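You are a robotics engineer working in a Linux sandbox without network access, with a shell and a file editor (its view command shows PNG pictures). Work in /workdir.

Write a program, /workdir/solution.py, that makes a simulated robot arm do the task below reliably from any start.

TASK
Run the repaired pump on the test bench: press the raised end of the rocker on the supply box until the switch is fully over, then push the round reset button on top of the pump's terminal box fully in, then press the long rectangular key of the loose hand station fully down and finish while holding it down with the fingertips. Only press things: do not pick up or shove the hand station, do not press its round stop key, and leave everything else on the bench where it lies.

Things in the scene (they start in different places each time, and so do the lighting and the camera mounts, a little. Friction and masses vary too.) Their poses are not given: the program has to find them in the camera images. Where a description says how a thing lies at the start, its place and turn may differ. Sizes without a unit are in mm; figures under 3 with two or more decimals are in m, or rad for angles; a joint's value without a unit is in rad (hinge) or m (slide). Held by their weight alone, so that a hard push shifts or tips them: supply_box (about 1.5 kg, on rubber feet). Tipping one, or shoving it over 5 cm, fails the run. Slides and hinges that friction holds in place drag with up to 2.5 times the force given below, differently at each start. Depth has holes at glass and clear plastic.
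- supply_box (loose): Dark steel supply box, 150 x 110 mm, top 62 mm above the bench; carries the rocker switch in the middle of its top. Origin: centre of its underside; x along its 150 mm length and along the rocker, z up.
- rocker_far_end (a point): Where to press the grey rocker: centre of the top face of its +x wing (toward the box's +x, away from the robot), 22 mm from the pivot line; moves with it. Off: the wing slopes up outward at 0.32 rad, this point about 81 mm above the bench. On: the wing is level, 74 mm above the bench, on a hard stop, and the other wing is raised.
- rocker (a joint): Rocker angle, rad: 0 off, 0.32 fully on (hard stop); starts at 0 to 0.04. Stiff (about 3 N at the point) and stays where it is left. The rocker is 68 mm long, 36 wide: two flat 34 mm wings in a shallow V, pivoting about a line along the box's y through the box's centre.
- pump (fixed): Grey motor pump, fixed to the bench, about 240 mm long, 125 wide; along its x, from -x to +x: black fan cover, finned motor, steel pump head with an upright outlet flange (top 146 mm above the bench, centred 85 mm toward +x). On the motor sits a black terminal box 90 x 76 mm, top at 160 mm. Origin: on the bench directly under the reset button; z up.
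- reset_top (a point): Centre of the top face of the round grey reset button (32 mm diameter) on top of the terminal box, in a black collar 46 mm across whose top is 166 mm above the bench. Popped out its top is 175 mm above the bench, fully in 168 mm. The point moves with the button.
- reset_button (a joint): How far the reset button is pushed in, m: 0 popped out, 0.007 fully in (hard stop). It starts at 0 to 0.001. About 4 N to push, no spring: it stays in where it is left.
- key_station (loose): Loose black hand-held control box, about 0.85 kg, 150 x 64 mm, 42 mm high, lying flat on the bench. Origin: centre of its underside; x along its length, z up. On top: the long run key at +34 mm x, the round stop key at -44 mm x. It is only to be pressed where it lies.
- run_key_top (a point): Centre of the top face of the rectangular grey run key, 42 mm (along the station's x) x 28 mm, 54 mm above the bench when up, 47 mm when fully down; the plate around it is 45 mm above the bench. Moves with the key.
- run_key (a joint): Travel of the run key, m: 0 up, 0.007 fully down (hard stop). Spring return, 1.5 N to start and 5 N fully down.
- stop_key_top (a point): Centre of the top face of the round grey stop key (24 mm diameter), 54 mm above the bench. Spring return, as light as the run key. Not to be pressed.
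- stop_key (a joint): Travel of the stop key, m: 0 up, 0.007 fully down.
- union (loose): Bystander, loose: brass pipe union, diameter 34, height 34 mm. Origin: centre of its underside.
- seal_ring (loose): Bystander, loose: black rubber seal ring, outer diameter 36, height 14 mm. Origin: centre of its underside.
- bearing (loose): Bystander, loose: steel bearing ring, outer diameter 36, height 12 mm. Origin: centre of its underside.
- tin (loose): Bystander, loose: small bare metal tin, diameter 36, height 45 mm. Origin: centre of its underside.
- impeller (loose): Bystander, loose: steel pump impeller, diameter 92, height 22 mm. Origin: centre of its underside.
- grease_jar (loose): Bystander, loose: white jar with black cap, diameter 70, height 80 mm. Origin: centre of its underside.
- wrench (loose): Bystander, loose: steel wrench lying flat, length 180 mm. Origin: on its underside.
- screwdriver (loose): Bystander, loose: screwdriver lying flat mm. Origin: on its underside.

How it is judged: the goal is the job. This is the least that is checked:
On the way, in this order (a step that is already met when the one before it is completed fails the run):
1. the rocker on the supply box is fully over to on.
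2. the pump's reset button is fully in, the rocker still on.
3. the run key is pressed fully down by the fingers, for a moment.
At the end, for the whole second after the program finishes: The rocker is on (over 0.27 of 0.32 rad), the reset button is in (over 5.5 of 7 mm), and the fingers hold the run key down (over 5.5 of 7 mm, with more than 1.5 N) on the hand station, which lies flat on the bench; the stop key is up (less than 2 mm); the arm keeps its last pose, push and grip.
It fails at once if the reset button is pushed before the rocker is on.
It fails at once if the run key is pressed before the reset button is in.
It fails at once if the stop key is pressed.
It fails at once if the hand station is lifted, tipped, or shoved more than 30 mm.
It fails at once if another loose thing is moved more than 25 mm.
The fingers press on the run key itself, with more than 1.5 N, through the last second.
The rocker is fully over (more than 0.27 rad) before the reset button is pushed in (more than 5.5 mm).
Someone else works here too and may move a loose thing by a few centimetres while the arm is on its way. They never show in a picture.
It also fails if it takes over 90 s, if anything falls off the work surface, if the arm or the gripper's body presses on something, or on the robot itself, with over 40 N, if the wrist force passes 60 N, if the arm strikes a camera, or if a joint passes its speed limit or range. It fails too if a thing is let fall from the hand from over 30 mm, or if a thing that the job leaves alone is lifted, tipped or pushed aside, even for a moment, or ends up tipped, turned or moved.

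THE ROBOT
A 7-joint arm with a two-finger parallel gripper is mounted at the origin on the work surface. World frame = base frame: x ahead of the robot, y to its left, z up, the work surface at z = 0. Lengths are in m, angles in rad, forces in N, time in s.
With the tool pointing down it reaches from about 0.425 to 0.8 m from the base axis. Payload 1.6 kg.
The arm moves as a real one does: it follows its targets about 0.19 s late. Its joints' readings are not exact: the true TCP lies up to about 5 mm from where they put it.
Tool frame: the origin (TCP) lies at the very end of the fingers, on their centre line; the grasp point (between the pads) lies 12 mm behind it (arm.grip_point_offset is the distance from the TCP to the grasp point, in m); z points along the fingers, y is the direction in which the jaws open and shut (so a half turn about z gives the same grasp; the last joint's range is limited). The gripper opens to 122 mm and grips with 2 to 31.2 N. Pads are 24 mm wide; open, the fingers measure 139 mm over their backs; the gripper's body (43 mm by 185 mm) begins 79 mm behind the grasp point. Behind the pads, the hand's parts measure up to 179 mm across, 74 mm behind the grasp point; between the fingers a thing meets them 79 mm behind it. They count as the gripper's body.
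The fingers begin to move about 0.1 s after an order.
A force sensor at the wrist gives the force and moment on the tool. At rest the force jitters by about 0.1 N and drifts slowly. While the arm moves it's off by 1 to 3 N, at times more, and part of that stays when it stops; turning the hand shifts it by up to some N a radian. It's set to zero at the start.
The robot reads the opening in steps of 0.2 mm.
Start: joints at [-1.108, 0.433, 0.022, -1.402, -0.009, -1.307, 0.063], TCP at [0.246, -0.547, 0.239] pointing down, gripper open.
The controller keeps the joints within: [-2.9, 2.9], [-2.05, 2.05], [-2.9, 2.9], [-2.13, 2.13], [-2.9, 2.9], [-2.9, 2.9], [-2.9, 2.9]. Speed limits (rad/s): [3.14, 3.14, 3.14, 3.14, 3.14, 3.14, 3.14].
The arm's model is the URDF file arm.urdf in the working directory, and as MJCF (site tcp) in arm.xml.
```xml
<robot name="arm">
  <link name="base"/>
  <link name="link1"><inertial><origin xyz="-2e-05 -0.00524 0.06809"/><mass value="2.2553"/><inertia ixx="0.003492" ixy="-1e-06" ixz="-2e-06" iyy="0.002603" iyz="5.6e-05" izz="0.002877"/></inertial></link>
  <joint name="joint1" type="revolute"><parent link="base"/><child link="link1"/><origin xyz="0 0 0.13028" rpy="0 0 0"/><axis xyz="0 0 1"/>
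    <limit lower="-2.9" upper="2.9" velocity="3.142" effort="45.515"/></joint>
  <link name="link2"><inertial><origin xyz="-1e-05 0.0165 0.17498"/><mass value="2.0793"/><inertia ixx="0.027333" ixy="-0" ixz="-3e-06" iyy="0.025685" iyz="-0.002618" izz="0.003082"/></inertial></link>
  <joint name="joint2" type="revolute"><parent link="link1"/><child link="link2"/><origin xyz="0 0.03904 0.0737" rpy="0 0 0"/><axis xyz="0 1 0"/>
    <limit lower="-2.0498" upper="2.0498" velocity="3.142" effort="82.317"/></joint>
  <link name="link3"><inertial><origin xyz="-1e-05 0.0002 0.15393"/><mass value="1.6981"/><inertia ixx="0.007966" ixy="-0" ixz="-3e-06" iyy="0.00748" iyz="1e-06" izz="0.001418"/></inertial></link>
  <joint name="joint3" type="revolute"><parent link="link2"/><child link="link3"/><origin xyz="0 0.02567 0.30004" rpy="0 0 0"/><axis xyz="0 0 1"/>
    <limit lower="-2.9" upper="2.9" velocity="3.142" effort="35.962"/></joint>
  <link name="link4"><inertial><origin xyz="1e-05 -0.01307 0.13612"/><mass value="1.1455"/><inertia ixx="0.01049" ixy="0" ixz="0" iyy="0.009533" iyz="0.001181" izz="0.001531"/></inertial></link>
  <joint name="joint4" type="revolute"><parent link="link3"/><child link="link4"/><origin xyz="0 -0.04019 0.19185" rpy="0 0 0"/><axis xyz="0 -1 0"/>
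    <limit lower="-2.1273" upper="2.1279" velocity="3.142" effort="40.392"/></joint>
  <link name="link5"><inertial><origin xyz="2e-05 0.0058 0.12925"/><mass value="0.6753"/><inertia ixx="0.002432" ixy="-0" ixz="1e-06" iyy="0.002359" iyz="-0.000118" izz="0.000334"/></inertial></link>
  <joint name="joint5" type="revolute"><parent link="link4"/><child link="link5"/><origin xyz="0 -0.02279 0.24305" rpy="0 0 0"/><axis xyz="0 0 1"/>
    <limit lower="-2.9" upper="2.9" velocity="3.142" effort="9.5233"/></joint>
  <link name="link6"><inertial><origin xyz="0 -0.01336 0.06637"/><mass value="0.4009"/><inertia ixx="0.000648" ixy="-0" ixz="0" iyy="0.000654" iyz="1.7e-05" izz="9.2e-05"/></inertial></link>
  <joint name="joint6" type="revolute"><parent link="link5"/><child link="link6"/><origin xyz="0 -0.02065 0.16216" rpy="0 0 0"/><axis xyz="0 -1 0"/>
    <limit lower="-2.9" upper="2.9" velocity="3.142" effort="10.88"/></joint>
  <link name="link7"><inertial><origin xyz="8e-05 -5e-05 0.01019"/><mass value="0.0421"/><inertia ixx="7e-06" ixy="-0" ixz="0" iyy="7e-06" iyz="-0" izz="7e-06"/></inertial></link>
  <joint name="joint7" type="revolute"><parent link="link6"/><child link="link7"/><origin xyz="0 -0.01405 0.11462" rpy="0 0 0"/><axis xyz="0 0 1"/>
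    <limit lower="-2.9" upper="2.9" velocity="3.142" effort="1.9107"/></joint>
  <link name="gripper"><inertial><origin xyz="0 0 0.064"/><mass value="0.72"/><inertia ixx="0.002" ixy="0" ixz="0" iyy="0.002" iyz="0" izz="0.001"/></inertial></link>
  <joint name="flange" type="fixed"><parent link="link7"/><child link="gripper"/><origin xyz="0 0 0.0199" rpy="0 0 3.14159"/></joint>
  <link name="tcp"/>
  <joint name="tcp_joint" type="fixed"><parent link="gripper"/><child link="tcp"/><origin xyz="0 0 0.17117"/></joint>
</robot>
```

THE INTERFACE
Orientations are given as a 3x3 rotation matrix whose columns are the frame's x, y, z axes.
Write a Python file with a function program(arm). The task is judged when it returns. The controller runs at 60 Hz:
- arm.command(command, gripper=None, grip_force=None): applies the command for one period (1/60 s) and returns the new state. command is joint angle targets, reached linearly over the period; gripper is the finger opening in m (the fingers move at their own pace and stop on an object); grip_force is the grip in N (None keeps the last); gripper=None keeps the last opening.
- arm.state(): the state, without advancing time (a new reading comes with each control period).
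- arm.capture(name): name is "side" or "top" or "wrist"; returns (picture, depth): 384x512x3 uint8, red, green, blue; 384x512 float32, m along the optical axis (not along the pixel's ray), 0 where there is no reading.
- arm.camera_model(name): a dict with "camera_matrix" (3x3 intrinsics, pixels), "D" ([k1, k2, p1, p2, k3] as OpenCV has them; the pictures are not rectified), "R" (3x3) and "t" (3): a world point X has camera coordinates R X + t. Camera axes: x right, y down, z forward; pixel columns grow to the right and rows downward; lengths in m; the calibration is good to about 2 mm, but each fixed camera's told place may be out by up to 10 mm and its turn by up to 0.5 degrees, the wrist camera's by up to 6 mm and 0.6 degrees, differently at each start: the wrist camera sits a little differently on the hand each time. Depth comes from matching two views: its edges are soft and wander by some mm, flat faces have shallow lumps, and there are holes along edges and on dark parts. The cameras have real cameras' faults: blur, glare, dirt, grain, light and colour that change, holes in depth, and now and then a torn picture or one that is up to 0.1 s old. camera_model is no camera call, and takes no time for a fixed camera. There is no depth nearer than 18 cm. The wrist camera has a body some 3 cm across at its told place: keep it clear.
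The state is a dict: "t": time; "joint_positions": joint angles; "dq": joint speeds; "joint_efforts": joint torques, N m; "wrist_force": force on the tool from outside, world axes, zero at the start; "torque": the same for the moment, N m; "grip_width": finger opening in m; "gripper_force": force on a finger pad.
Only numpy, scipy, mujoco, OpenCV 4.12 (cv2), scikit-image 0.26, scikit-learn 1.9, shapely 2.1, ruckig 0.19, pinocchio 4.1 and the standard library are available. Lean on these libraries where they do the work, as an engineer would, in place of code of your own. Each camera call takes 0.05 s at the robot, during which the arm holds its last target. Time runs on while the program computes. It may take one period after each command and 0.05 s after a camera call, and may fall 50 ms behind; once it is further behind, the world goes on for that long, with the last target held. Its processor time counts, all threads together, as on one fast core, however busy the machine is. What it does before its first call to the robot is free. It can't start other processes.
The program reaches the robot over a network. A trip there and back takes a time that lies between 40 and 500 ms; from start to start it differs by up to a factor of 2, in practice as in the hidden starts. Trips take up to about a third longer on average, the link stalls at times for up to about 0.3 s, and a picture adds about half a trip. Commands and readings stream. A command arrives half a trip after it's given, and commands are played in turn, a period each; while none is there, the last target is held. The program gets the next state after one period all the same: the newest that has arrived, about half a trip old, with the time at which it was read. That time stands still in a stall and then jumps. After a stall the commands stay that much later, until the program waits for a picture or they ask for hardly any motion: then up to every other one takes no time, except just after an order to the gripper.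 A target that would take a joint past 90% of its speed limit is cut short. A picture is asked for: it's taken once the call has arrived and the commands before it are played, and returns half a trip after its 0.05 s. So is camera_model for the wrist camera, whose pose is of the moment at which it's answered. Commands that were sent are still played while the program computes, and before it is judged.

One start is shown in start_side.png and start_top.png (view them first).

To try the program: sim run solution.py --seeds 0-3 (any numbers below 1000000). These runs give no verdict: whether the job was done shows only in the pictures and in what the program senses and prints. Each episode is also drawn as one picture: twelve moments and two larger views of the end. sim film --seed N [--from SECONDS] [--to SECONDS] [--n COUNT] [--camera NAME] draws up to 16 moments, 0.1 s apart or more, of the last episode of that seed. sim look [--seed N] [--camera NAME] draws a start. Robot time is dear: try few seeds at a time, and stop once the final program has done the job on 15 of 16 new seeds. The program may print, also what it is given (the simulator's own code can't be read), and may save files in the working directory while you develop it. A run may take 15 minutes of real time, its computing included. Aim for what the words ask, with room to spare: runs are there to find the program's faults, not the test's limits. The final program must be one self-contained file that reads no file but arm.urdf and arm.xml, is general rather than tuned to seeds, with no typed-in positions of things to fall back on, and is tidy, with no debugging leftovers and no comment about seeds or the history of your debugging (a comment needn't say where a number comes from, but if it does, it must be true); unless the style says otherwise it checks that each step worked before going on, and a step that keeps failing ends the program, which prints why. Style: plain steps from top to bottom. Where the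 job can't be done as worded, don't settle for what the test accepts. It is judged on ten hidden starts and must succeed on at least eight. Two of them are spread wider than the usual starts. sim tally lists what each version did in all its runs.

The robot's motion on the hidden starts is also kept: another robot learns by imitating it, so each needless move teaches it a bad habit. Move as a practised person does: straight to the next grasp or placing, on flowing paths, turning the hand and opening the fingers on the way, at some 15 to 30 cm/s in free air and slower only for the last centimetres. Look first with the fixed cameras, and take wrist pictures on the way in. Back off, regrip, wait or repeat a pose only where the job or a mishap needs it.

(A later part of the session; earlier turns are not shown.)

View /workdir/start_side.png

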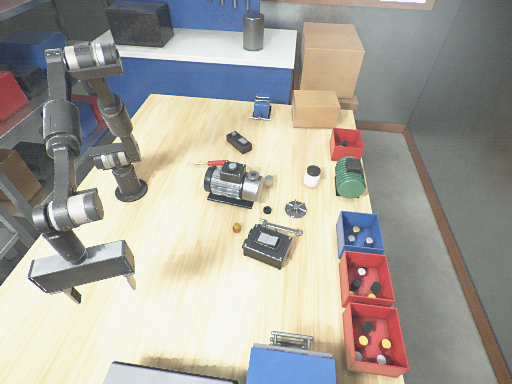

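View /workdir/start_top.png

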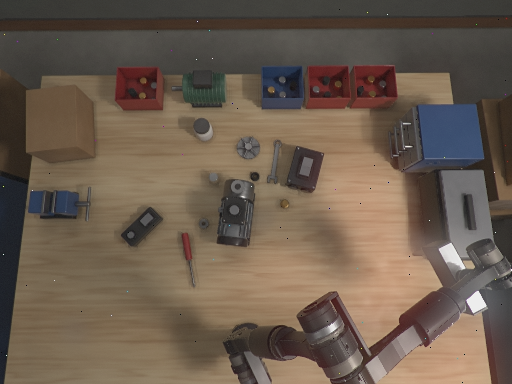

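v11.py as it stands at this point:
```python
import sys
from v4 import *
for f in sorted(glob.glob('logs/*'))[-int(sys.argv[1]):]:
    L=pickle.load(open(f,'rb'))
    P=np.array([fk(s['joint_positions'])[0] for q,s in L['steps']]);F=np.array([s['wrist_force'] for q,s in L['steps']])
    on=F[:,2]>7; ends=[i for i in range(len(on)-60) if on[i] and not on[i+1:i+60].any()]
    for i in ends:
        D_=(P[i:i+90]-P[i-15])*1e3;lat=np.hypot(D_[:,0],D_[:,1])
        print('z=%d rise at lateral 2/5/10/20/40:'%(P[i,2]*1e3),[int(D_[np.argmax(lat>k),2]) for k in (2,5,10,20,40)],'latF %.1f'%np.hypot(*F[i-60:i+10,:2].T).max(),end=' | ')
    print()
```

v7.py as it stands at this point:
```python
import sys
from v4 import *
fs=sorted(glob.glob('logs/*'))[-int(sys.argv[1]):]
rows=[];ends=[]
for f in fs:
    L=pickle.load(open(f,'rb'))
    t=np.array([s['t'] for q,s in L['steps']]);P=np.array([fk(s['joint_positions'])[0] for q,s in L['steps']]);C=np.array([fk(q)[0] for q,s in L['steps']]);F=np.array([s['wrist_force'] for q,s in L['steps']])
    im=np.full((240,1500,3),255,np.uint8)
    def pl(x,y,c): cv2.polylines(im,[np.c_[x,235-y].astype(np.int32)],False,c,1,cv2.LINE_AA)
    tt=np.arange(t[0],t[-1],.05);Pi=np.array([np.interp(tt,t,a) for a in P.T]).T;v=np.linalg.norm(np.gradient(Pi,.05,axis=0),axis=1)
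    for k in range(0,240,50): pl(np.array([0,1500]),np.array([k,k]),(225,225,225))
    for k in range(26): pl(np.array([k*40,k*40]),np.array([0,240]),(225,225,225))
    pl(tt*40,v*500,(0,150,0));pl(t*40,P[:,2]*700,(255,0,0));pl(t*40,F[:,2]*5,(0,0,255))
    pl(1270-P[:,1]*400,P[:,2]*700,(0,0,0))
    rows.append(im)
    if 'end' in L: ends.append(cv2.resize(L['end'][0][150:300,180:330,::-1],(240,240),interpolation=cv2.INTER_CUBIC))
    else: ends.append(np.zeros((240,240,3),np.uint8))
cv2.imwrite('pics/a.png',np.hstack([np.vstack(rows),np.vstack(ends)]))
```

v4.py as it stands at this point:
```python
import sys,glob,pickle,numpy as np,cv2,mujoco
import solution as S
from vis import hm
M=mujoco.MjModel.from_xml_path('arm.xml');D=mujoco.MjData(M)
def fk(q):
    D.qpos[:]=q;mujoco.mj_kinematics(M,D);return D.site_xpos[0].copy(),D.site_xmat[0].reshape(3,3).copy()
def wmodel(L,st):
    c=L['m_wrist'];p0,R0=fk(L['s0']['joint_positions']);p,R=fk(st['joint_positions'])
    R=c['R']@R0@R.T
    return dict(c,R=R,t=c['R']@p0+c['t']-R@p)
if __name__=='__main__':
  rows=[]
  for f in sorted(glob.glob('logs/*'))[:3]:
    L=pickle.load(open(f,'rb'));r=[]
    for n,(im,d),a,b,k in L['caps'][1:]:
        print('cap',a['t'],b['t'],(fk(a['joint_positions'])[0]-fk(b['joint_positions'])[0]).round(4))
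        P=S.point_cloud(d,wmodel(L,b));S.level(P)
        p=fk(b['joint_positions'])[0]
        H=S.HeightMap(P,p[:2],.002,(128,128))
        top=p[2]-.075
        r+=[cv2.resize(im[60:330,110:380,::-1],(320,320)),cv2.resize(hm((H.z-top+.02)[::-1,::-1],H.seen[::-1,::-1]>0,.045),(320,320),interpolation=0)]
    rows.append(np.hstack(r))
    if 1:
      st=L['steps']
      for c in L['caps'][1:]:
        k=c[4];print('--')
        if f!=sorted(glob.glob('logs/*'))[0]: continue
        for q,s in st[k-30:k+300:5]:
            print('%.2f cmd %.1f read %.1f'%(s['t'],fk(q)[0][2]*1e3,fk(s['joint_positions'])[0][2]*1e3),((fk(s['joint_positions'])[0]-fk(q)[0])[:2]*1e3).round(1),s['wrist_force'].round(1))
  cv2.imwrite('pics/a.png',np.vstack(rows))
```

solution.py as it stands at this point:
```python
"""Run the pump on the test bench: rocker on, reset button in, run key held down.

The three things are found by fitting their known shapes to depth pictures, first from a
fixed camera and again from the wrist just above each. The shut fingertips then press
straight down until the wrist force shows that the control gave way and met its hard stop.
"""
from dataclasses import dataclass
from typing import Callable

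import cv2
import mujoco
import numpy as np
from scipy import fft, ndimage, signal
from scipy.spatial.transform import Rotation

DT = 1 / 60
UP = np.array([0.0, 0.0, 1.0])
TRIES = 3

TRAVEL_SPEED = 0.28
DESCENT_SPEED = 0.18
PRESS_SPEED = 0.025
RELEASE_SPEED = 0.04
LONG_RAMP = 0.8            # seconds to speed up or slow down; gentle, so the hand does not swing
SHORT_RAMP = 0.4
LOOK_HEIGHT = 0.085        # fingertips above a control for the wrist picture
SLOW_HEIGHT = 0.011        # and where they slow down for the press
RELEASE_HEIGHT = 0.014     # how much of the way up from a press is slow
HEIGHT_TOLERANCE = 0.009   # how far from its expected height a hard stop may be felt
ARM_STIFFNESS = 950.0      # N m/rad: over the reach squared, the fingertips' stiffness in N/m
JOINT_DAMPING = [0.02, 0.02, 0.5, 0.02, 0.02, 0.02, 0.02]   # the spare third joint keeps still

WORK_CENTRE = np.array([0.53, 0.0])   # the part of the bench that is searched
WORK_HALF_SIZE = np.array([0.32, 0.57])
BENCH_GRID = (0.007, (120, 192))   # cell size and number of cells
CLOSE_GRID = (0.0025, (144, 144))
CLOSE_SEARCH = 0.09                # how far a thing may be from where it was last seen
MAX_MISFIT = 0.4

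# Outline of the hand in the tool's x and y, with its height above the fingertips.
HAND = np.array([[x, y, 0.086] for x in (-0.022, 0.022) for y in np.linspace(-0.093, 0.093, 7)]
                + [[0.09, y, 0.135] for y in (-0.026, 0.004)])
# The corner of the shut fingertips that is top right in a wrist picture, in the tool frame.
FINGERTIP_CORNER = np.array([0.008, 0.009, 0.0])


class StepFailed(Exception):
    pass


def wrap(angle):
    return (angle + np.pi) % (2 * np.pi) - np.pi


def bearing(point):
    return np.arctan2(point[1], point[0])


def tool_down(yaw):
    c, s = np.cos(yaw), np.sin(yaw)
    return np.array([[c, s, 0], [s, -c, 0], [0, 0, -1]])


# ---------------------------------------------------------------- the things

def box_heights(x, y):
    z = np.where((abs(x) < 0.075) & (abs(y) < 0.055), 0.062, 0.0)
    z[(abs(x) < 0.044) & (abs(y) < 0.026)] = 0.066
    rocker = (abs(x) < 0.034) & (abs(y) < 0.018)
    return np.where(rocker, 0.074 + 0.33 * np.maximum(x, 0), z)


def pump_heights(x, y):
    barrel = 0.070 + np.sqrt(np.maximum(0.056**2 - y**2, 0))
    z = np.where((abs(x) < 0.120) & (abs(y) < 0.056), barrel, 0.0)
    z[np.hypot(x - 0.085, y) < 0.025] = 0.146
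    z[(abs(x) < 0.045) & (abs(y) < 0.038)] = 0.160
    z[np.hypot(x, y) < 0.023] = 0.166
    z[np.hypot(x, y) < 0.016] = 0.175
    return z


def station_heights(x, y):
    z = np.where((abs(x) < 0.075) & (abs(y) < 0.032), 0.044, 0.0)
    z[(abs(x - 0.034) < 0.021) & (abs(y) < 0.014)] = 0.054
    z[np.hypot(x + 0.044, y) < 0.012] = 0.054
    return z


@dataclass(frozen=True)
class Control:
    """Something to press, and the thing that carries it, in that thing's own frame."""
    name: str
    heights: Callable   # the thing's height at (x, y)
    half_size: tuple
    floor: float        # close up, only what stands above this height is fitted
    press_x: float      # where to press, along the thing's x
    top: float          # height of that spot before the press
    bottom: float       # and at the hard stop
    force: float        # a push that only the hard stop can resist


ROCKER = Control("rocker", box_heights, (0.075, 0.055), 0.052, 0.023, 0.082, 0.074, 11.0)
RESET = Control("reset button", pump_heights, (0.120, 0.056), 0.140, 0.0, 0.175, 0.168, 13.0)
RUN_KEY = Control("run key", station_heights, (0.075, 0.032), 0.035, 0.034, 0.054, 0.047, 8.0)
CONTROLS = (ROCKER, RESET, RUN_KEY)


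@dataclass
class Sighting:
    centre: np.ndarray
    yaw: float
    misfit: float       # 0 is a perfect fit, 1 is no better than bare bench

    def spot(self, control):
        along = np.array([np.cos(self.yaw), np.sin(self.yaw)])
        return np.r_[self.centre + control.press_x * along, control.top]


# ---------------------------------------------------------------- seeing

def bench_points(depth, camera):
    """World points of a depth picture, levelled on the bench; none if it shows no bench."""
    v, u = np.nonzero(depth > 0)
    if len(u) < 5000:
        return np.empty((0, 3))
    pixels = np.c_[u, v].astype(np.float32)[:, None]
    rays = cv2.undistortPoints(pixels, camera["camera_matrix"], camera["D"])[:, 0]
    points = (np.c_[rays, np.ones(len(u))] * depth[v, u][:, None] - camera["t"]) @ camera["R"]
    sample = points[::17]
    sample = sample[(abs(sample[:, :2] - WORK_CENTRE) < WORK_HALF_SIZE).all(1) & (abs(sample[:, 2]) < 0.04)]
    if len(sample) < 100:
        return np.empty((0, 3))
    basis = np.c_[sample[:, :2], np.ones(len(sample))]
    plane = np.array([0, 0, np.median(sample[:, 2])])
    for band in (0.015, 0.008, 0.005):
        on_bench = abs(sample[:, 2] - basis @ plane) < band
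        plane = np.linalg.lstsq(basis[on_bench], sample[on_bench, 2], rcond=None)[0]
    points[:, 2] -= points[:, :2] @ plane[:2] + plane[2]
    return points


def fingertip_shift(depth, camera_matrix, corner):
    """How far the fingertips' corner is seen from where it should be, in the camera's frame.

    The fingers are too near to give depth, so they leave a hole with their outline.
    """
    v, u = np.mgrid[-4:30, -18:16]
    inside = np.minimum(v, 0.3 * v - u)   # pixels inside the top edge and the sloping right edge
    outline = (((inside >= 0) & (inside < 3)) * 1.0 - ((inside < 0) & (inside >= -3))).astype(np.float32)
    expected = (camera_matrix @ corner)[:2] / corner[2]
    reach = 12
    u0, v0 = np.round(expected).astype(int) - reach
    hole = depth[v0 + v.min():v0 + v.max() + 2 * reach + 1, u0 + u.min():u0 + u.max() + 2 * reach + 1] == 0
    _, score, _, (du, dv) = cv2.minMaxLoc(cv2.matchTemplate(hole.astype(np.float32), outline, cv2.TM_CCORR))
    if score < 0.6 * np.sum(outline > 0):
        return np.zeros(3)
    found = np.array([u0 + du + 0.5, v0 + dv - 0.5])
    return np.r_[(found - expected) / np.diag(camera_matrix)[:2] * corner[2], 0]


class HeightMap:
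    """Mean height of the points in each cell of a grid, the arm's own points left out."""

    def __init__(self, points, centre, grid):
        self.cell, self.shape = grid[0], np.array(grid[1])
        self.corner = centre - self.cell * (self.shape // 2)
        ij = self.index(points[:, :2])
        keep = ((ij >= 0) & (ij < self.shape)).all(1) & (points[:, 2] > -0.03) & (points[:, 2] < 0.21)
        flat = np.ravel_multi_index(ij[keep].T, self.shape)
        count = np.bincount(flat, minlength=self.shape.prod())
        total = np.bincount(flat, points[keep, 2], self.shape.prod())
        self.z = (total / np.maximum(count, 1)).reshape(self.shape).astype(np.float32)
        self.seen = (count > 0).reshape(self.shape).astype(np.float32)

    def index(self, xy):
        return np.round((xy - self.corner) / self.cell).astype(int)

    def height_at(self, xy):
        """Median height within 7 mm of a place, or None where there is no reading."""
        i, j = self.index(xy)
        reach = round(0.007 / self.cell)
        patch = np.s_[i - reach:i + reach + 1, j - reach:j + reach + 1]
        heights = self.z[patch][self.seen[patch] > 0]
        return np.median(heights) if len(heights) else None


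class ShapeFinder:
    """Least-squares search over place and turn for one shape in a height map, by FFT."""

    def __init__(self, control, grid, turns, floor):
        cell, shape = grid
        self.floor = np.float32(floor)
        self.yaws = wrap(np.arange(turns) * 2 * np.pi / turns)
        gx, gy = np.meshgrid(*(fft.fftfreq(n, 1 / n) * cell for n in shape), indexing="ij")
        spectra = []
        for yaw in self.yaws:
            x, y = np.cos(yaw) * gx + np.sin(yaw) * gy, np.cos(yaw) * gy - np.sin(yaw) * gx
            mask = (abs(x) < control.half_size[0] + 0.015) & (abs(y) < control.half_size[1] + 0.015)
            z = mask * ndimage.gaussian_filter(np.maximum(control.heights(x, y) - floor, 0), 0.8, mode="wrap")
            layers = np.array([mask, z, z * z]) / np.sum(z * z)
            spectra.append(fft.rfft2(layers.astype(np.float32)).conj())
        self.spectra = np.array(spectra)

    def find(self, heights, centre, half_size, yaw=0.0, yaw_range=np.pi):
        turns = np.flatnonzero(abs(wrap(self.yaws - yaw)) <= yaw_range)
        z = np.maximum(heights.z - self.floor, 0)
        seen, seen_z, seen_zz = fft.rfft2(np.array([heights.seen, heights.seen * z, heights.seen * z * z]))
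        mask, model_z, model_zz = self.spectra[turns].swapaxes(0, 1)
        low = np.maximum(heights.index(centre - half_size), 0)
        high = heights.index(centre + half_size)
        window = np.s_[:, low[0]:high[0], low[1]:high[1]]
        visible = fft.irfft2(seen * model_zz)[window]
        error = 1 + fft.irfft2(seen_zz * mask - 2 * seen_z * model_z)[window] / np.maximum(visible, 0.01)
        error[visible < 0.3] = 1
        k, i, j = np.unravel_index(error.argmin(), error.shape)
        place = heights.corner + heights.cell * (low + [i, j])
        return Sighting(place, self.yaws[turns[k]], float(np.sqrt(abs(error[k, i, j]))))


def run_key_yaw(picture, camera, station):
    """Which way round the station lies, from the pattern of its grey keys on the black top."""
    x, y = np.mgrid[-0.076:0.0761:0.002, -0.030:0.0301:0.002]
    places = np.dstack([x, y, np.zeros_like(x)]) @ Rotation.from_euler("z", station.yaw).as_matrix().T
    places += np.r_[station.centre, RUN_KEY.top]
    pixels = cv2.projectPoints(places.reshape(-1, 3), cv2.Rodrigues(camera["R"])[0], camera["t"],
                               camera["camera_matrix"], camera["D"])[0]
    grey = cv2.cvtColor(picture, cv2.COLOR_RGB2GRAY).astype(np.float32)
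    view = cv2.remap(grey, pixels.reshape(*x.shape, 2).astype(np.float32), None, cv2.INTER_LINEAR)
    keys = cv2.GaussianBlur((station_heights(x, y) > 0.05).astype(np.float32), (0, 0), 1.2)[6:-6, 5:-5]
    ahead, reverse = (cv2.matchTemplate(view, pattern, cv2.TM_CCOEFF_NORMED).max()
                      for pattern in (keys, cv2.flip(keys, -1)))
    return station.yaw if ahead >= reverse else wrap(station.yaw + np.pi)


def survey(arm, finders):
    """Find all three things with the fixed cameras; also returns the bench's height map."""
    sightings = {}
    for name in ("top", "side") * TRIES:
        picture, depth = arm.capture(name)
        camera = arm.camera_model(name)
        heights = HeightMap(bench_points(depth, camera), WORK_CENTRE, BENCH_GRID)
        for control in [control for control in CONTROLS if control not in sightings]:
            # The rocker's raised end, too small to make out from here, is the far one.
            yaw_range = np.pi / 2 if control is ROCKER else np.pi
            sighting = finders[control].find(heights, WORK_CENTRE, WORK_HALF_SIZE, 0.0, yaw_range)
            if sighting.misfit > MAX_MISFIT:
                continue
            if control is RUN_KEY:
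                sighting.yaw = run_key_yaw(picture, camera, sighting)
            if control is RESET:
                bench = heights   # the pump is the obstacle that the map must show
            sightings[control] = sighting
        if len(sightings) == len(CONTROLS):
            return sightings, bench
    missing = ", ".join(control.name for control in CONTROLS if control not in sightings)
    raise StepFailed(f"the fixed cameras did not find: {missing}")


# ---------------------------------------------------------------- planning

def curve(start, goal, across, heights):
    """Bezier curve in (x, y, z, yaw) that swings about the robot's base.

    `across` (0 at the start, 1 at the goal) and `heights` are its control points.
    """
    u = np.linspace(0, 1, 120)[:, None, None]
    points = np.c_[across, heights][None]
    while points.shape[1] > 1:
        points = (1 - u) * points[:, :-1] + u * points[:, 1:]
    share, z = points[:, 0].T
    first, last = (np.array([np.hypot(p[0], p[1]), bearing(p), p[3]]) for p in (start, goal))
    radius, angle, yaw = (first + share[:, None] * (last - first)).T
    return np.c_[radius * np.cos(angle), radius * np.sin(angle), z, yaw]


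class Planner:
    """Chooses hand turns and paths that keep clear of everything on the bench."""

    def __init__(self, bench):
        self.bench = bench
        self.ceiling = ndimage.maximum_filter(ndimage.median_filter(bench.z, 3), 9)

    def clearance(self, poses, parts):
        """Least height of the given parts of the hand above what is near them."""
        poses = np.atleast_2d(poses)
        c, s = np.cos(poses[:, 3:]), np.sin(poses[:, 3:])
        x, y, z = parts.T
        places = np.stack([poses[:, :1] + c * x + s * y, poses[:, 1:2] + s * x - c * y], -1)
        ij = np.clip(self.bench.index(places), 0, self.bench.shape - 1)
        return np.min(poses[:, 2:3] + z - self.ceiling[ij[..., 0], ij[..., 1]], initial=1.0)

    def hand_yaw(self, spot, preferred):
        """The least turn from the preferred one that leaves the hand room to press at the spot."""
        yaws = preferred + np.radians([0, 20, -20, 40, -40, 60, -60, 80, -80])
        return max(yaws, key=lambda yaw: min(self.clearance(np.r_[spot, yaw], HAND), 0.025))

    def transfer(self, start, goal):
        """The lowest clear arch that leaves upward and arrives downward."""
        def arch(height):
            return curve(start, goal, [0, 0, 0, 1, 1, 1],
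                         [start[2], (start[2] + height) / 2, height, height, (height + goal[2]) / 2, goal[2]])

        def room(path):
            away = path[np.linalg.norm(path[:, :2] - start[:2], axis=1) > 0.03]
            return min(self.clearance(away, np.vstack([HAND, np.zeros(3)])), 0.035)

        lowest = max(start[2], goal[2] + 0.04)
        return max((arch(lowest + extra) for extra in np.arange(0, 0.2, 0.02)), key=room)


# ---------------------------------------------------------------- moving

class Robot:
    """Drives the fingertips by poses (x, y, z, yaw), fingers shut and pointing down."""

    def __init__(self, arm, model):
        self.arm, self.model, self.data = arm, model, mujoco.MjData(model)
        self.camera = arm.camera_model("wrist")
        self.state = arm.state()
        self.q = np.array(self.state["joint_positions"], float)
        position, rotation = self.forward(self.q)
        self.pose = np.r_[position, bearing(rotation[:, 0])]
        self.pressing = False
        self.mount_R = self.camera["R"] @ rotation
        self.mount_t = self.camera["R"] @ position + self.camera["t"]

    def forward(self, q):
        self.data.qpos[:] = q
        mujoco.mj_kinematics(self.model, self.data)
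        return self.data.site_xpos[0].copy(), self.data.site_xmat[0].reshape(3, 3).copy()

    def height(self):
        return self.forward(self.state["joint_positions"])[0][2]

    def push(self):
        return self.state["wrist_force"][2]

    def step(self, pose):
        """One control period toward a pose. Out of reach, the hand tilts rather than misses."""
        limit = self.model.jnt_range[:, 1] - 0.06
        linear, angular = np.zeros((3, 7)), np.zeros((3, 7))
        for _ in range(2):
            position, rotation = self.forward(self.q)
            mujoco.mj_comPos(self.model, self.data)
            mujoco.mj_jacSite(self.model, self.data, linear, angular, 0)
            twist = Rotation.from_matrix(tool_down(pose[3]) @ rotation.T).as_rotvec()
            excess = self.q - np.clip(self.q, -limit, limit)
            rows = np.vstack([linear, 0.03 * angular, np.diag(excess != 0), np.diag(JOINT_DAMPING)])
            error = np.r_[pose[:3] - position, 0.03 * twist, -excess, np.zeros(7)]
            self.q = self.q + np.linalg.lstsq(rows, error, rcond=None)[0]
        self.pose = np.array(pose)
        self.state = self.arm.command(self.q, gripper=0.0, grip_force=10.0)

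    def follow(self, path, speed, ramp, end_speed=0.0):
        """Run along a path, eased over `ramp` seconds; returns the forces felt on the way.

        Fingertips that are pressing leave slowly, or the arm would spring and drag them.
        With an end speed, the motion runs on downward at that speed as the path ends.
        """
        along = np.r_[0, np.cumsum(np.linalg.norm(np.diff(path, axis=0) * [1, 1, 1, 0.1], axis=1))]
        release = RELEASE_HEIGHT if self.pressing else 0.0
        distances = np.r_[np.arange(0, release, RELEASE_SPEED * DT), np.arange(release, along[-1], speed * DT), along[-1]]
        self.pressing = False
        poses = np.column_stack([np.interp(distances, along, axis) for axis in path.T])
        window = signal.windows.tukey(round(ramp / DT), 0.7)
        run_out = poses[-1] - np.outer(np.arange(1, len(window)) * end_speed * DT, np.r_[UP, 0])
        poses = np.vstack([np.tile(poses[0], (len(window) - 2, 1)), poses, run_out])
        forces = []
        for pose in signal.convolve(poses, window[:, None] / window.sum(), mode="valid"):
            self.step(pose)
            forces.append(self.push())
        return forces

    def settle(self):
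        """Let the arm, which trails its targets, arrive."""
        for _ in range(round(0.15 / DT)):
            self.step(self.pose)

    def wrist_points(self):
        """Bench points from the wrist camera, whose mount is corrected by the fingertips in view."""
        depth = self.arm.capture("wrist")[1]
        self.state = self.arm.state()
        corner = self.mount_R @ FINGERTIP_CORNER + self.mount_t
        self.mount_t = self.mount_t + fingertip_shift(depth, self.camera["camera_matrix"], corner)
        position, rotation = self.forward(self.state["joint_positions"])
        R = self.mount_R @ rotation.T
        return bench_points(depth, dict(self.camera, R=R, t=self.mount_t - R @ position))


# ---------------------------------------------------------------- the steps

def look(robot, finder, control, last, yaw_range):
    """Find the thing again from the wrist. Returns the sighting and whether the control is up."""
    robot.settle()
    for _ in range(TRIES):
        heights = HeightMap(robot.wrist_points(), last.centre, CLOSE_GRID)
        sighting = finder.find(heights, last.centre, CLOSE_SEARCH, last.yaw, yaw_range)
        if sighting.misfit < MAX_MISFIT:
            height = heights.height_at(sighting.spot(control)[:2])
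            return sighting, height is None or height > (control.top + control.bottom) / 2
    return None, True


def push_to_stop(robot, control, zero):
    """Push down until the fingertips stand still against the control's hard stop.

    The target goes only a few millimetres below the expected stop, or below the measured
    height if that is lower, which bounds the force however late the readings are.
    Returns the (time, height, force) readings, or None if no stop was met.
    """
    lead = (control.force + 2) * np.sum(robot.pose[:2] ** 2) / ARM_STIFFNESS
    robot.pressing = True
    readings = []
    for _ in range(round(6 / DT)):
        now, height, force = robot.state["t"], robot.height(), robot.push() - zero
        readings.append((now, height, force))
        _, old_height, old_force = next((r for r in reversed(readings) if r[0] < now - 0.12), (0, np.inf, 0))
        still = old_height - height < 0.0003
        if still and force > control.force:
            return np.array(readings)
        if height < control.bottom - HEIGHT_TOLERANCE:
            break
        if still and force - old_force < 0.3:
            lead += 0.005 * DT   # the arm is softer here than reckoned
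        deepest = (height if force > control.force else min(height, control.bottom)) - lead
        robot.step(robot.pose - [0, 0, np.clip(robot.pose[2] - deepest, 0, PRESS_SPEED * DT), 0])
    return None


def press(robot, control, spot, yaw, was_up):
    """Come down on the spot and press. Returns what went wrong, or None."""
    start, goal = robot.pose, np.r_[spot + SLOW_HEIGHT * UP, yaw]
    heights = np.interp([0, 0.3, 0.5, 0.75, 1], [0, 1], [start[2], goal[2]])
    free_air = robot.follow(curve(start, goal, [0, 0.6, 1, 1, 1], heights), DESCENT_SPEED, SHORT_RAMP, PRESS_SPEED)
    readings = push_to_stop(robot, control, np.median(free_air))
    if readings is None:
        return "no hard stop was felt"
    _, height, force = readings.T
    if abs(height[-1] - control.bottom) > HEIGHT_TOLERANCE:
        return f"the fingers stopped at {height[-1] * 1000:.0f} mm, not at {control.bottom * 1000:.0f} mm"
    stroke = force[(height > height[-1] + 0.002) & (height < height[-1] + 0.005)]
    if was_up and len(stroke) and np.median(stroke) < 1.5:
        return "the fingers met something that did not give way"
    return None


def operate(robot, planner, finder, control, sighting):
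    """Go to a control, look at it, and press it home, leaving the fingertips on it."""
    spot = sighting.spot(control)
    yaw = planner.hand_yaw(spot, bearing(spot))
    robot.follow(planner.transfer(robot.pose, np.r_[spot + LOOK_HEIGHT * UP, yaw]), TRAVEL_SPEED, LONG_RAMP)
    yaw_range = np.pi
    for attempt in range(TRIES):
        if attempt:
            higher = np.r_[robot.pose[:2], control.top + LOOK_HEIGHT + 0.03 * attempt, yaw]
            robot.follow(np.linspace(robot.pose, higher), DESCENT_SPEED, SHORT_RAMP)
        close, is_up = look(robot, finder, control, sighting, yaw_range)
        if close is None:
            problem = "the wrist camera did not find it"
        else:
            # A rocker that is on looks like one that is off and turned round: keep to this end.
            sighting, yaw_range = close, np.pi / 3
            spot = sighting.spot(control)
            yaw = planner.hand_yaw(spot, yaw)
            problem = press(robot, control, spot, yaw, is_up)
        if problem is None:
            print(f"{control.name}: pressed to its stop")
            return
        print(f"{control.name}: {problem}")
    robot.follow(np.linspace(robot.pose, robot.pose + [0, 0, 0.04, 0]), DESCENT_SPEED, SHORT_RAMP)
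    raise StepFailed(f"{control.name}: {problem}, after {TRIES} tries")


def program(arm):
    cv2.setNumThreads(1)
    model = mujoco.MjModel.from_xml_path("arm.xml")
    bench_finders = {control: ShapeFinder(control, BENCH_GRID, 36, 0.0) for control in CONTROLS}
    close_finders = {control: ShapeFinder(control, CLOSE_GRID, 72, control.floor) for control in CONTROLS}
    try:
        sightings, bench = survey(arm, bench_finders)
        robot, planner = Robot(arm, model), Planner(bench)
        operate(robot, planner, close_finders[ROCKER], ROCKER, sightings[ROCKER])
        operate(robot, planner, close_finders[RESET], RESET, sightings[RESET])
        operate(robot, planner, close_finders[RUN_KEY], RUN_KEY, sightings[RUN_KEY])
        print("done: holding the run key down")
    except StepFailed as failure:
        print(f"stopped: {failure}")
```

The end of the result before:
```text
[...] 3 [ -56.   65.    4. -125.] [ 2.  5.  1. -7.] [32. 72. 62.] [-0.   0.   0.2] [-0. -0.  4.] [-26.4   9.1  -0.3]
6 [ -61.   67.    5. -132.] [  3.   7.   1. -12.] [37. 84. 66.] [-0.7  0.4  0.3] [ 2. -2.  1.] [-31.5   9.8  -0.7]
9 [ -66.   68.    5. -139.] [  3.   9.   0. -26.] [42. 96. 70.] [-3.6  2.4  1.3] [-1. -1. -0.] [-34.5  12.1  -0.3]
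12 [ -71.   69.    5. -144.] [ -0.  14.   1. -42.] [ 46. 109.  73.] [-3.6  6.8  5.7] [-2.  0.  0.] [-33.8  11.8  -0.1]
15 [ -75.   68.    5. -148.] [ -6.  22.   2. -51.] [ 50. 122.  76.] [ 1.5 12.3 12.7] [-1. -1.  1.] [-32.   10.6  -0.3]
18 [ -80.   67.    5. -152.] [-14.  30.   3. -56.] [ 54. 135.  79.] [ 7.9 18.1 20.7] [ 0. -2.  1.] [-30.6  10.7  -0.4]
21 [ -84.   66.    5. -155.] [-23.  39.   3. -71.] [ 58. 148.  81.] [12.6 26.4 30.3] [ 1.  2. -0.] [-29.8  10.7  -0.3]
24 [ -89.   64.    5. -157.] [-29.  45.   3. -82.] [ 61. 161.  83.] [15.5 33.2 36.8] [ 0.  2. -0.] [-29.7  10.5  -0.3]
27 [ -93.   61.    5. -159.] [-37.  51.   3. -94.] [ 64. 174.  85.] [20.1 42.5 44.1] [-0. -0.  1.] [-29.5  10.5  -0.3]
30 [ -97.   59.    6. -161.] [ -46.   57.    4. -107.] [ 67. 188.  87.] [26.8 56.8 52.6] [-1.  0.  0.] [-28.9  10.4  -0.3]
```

```bash
cd /workdir; python - <<'E'
s=open('solution.py').read()
def rep(a,b):
    global s
    assert s.count(a)==1,a
    s=s.replace(a,b)
rep("RELEASE_SPEED = 0.04\n","")
rep("RELEASE_HEIGHT = 0.014     # how much of the way up from a press is slow\n","")
rep("third joint keeps still\n","""third joint keeps still
# Shoulder and elbow stick when they reverse. Without this head start on the way up from a
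# press, the wrist would move first and drag the fingertips over the control.
HEAD_START = np.array([0, -0.016, 0, 0.014, 0, 0, 0])
""")
rep("        Fingertips that are pressing leave slowly, or the arm would spring and drag them.\n","")
rep('''        release = RELEASE_HEIGHT if self.pressing else 0.0
        distances = np.r_[np.arange(0, release, RELEASE_SPEED * DT), np.arange(release, along[-1], speed * DT), along[-1]]
        self.pressing = False
''','''        distances = np.linspace(0, along[-1], int(along[-1] / (speed * DT)) + 2)
''')
rep('''        forces = []
        for pose in signal.convolve(poses, window[:, None] / window.sum(), mode="valid"):
            self.step(pose)
            forces.append(self.push())
''','''        poses = signal.convolve(poses, window[:, None] / window.sum(), mode="valid")
        head_start = self.pressing * np.interp(np.arange(len(poses)) * DT, [0, 0.15, 0.35, 0.75], [0, 1, 1, 0])
        self.pressing = False
        forces = []
        for pose, share in zip(poses, head_start):
            self.step(pose, share * HEAD_START)
            forces.append(self.push())
''')
rep("def step(self, pose):","def step(self, pose, joint_offsets=0.0):")
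rep("self.arm.command(self.q, ","self.arm.command(self.q + joint_offsets, ")
rep("(control.force + 2)","(control.force + 4)")
rep("0.074, 11.0)","0.074, 10.0)");rep("0.168, 13.0)","0.168, 12.0)");rep("0.047, 8.0)","0.047, 7.0)")
open('solution.py','w').write(s)
E
(cat solution.py wrap.py; echo CHECK=0) > dev.py; sim run dev.py --seeds 22-25 | grep -v drawn; python v11.py 4; python v7.py 4
```

View /workdir/pics/a.png

```text
seed 22: ran (21.12 s, 0.3 s of it while the program computed)
  peaks (forces smoothed over 0.04 s; joint_speed as a share of its limit): {'wrist_N': 14.48, 'joint_speed': 0.17}
  printed:
      look t=4.7 (558 0 29 m0.20) (560 5 24 m0.15) True shift [2. 5.] turn 0
      push 1.4s stop err 0.1 F 12.4 stroke F 4.3 zero 0.8
    rocker: pressed to its stop
      look t=10.5 (453 392 20 m0.16) (450 387 20 m0.12) True shift [-3. -5.] turn 0
      push 1.4s stop err 0.2 F 12.0 stroke F 8.7 zero 0.9
    reset button: pressed to its stop
      look t=16.6 (509 -203 20 m0.19) (509 -193 24 m0.19) True shift [ 0. 10.] turn 0
      push 1.2s stop err -0.3 F 10.8 stroke F 2.5 zero 1.0
    run key: pressed to its stop
    done: holding the run key down
      final force [-3.6  2.3 13.6]
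    /workdir/logs/1799216801_24303.pkl
seed 23: ran (21.08 s, 0.41 s of it while the program computed)
  peaks (forces smoothed over 0.04 s; joint_speed as a share of its limit): {'wrist_N': 16.29, 'joint_speed': 0.14}
  printed:
      look t=5.8 (628 314 -60 m0.22) (620 324 -55 m0.14) True shift [-7. 10.] turn 0
      push 1.4s stop err -0.1 F 10.3 stroke F 2.7 zero 1.1
    rocker: pressed to its stop
      look t=11.5 (614 -70 -9 m0.16) (614 -65 -14 m0.11) True shift [0. 5.] turn 0
      push 1.4s stop err 0.1 F 12.2 stroke F 5.6 zero 1.1
    reset button: pressed to its stop
      look t=16.7 (516 -385 -69 m0.18) (518 -377 -65 m0.20) True shift [2. 8.] turn 0
      push 1.2s stop err -0.4 F 10.6 stroke F 3.4 zero 0.8
    run key: pressed to its stop
    done: holding the run key down
      final force [-2.   5.6 13.7]
    /workdir/logs/1799216802_24300.pkl
seed 24: ran (20.78 s, 0.3 s of it while the program computed)
  peaks (forces smoothed over 0.04 s; joint_speed as a share of its limit): {'wrist_N': 15.17, 'joint_speed': 0.17}
  printed:
      look t=5.7 (537 280 9 m0.24) (542 270 9 m0.15) True shift [  5. -10.] turn 0
      push 1.8s stop err 0.1 F 10.1 stroke F 5.4 zero 0.8
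    rocker: pressed to its stop
      look t=11.1 (614 97 0 m0.18) (616 88 0 m0.11) True shift [  2. -10.] turn 0
      push 1.3s stop err 0.1 F 12.2 stroke F 7.7 zero 1.0
    reset button: pressed to its stop
      look t=16.4 (488 -357 40 m0.20) (495 -362 40 m0.21) True shift [ 8. -5.] turn 0
      push 1.2s stop err -0.3 F 10.2 stroke F 3.0 zero 0.8
    run key: pressed to its stop
    done: holding the run key down
      final force [-2.8  1.9 13. ]
    /workdir/logs/1799216800_24304.pkl
seed 25: ran (18.14 s, 0.23 s of it while the program computed)
  peaks (forces smoothed over 0.04 s; joint_speed as a share of its limit): {'wrist_N': 16.7, 'joint_speed': 0.16}
  printed:
      look t=2.9 (418 -434 -19 m0.23) (423 -426 -14 m0.15) True shift [5. 7.] turn 0
      push 1.2s stop err 0.1 F 11.5 stroke F 4.2 zero 1.0
    rocker: pressed to its stop
      look t=8.2 (558 -111 0 m0.20) (553 -109 -4 m0.12) True shift [-5.  3.] turn 0
      push 1.1s stop err 0.3 F 12.2 stroke F 4.0 zero 1.1
    reset button: pressed to its stop
      look t=13.9 (369 398 -149 m0.19) (374 396 -149 m0.23) True shift [ 5. -3.] turn 0
      push 1.2s stop err -0.2 F 10.7 stroke F 3.1 zero 1.1
    run key: pressed to its stop
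    done: holding the run key down
      final force [-3.2 -2.5 13.9]
    /workdir/logs/1799216799_24302.pkl
4 run
z=74 rise at lateral 2/5/10/20/40: [7, 65, 75, 96, 123] latF 2.0 | z=168 rise at lateral 2/5/10/20/40: [0, 16, 22, 34, 45] latF 5.7 | 
z=74 rise at lateral 2/5/10/20/40: [0, 15, 105, 126, 154] latF 1.8 | z=168 rise at lateral 2/5/10/20/40: [0, 18, 23, 29, 39] latF 4.7 | 
z=74 rise at lateral 2/5/10/20/40: [6, 61, 72, 91, 116] latF 3.0 | z=168 rise at lateral 2/5/10/20/40: [2, 11, 22, 31, 43] latF 3.1 | 
z=73 rise at lateral 2/5/10/20/40: [59, 68, 78, 94, 124] latF 4.9 | z=168 rise at lateral 2/5/10/20/40: [1, 19, 27, 33, 43] latF 6.3 |
```

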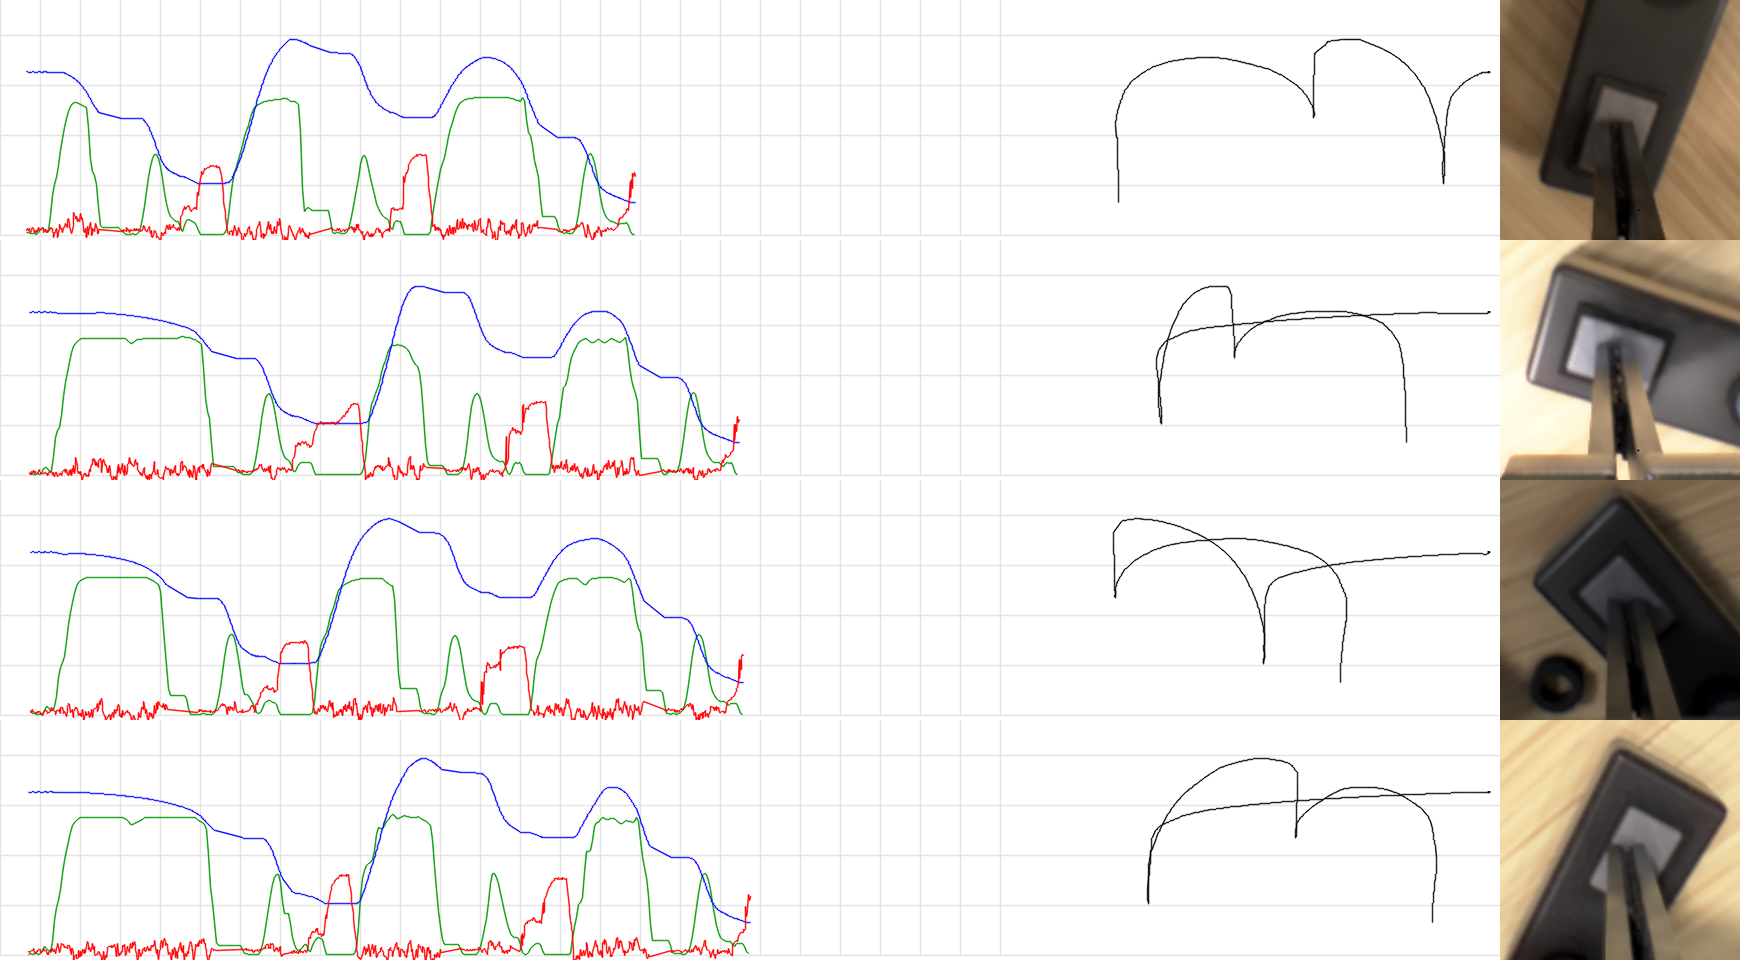

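```bash
cd /workdir; cat > v14.py <<'E'
import sys,types,collections
from v4 import *
cv2.setNumThreads(1)
def load(thr):
    T=types.ModuleType('T');sys.modules['T']=T;exec(open('solution.py').read().replace('visible < 0.3','visible < %s'%thr),T.__dict__);return T
T=load(sys.argv[1]);rng=np.random.default_rng(0)
for ci in (0,2):
  c=T.CONTROLS[ci];F=T.ShapeFinder(c,T.CLOSE_GRID,72,c.floor);res=collections.Counter();bad=[]
  for f in sorted(glob.glob('logs/*')):
    L=pickle.load(open(f,'rb'));W=[x for x in L['caps'] if x[0]=='wrist']
    if len(W)!=3: continue
    n,(im,d),a,b,k=W[ci];P=T.bench_points(d,wmodel(L,b));p=fk(b['joint_positions'])[0][:2]
    s0=F.find(T.HeightMap(P,p,T.CLOSE_GRID),p,.09);sp=s0.spot(c)[:2]
    for _ in range(16):
        ang=rng.uniform(0,6.28);dr=np.array([np.cos(ang),np.sin(ang)]);e=rng.normal(size=2);e*=rng.uniform(.02,.06)/np.linalg.norm(e)
        apex=sp+e+.035*dr;rel=P[:,:2]-apex;al=rel@dr;sd=rel@[-dr[1],dr[0]]
        Q=P[~((al>0)&(abs(sd)<.03+.6*al))]
        H=T.HeightMap(Q,s0.centre+e,T.CLOSE_GRID);s=F.find(H,s0.centre+e,.09)
        err=np.linalg.norm(s.spot(c)[:2]-sp);h=H.height_at(s.spot(c)[:2])
        key='reject' if s.misfit>T.MAX_MISFIT else ('ok' if err<.006 else 'WRONG')+(' hidden' if h is None else '');res[key]+=1
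        if 'WRONG' in key: bad.append((int(err*1e3),round(s.misfit,2),h is None))
  print(c.name,dict(res),bad)
E
python v14.py 0.3 & python v14.py 0.12 > /tmp/o2 & 
cat > v15.py <<'E'
from v4 import *
L=pickle.load(open(sorted(glob.glob('logs/*'))[-1],'rb'))
class A:
    def __init__(s): s.q=np.array(L['s0']['joint_positions']);s.v=0
    def state(s): return dict(joint_positions=s.q,wrist_force=np.zeros(3),t=0)
    def camera_model(s,n): return L['m_wrist']
    def command(s,q,**k): s.v=max(s.v,abs(q-s.q).max()*60);s.q=q;return s.state()
pl=S.Planner(S.HeightMap(np.zeros((0,3)),S.WORK_CENTRE,S.BENCH_GRID))
for r,z in [(.36,.05),(.39,.05),(.42,.05),(.8,.05),(.8,.175),(.85,.175),(.4,.175)]:
  for tn in (0,1.4):
    a=A();R=S.Robot(a,M);g=np.array([r*np.cos(.9),r*np.sin(.9),z+.085,.9+tn])
    R.follow(pl.transfer(R.pose,g),.28,.8);R.settle();e1=np.linalg.norm(fk(a.q)[0]-g[:3]);g[2]=z;R.follow(np.linspace(R.pose,g),.18,.4)
    p,Rm=fk(a.q);print(r,z,tn,'err mm %.1f %.1f tilt %.1f vmax %.2f'%(e1*1e3,np.linalg.norm(p-g[:3])*1e3,np.degrees(np.arccos(-Rm[2,2])),a.v),a.q.round(2))
E
python v15.py; wait; cat /tmp/o2
```

```text
0.36 0.05 0 err mm 0.5 0.9 tilt 15.5 vmax 0.66 [ 0.95  0.39  0.   -2.07  0.06 -0.95  0.01]
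0.36 0.05 1.4 err mm 0.5 0.9 tilt 15.5 vmax 0.63 [ 0.95  0.39  0.   -2.07  0.06 -0.95 -1.39]
0.39 0.05 0 err mm 0.1 0.6 tilt 9.7 vmax 0.63 [ 0.94  0.37  0.02 -2.07  0.04 -0.87  0.03]
0.39 0.05 1.4 err mm 0.1 0.6 tilt 9.7 vmax 0.60 [ 0.94  0.37  0.02 -2.07  0.04 -0.87 -1.37]
0.42 0.05 0 err mm 0.0 0.2 tilt 4.1 vmax 0.60 [ 0.95  0.36  0.03 -2.07  0.01 -0.78  0.06]
0.42 0.05 1.4 err mm 0.0 0.2 tilt 4.1 vmax 0.58 [ 0.95  0.36  0.03 -2.07  0.01 -0.78 -1.34]
0.8 0.05 0 err mm 0.0 0.0 tilt 0.0 vmax 0.44 [ 0.93  0.99  0.03 -0.88 -0.02 -1.28  0.05]
0.8 0.05 1.4 err mm 0.0 0.0 tilt 0.0 vmax 0.43 [ 0.93  0.99  0.03 -0.88 -0.02 -1.28 -1.35]
0.8 0.175 0 err mm 0.0 0.0 tilt 0.0 vmax 0.59 [ 0.93  0.93  0.03 -0.69 -0.02 -1.53  0.05]
0.8 0.175 1.4 err mm 0.0 0.0 tilt 0.0 vmax 0.59 [ 0.93  0.93  0.03 -0.69 -0.02 -1.53 -1.35]
0.85 0.175 0 err mm 0.3 0.0 tilt 0.7 vmax 0.50 [ 0.94  1.24  0.03 -0.03 -0.03 -1.88  0.04]
0.85 0.175 1.4 err mm 0.3 0.0 tilt 0.7 vmax 0.49 [ 0.94  1.24  0.03 -0.03 -0.03 -1.88 -1.36]
0.4 0.175 0 err mm 0.0 0.0 tilt 0.0 vmax 0.63 [ 0.96  0.11  0.03 -2.02 -0.   -1.02  0.09]
0.4 0.175 1.4 err mm 0.0 0.0 tilt 0.0 vmax 0.61 [ 0.96  0.1   0.03 -2.02 -0.   -1.02 -1.31]
rocker {'ok': 289, 'ok hidden': 7, 'reject': 3, 'WRONG hidden': 1, 'WRONG': 4} [(8, 0.35, True), (6, 0.23, False), (7, 0.28, False), (6, 0.31, False), (9, 0.39, False)]
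run key {'ok': 286, 'reject': 9, 'WRONG': 1, 'ok hidden': 8} [(8, 0.29, False)]
rocker {'ok': 290, 'ok hidden': 12, 'WRONG hidden': 2} [(43, 0.17, True), (43, 0.18, True)]
run key {'ok': 287, 'reject': 3, 'ok hidden': 13, 'WRONG hidden': 1} [(111, 0.18, True)]
```

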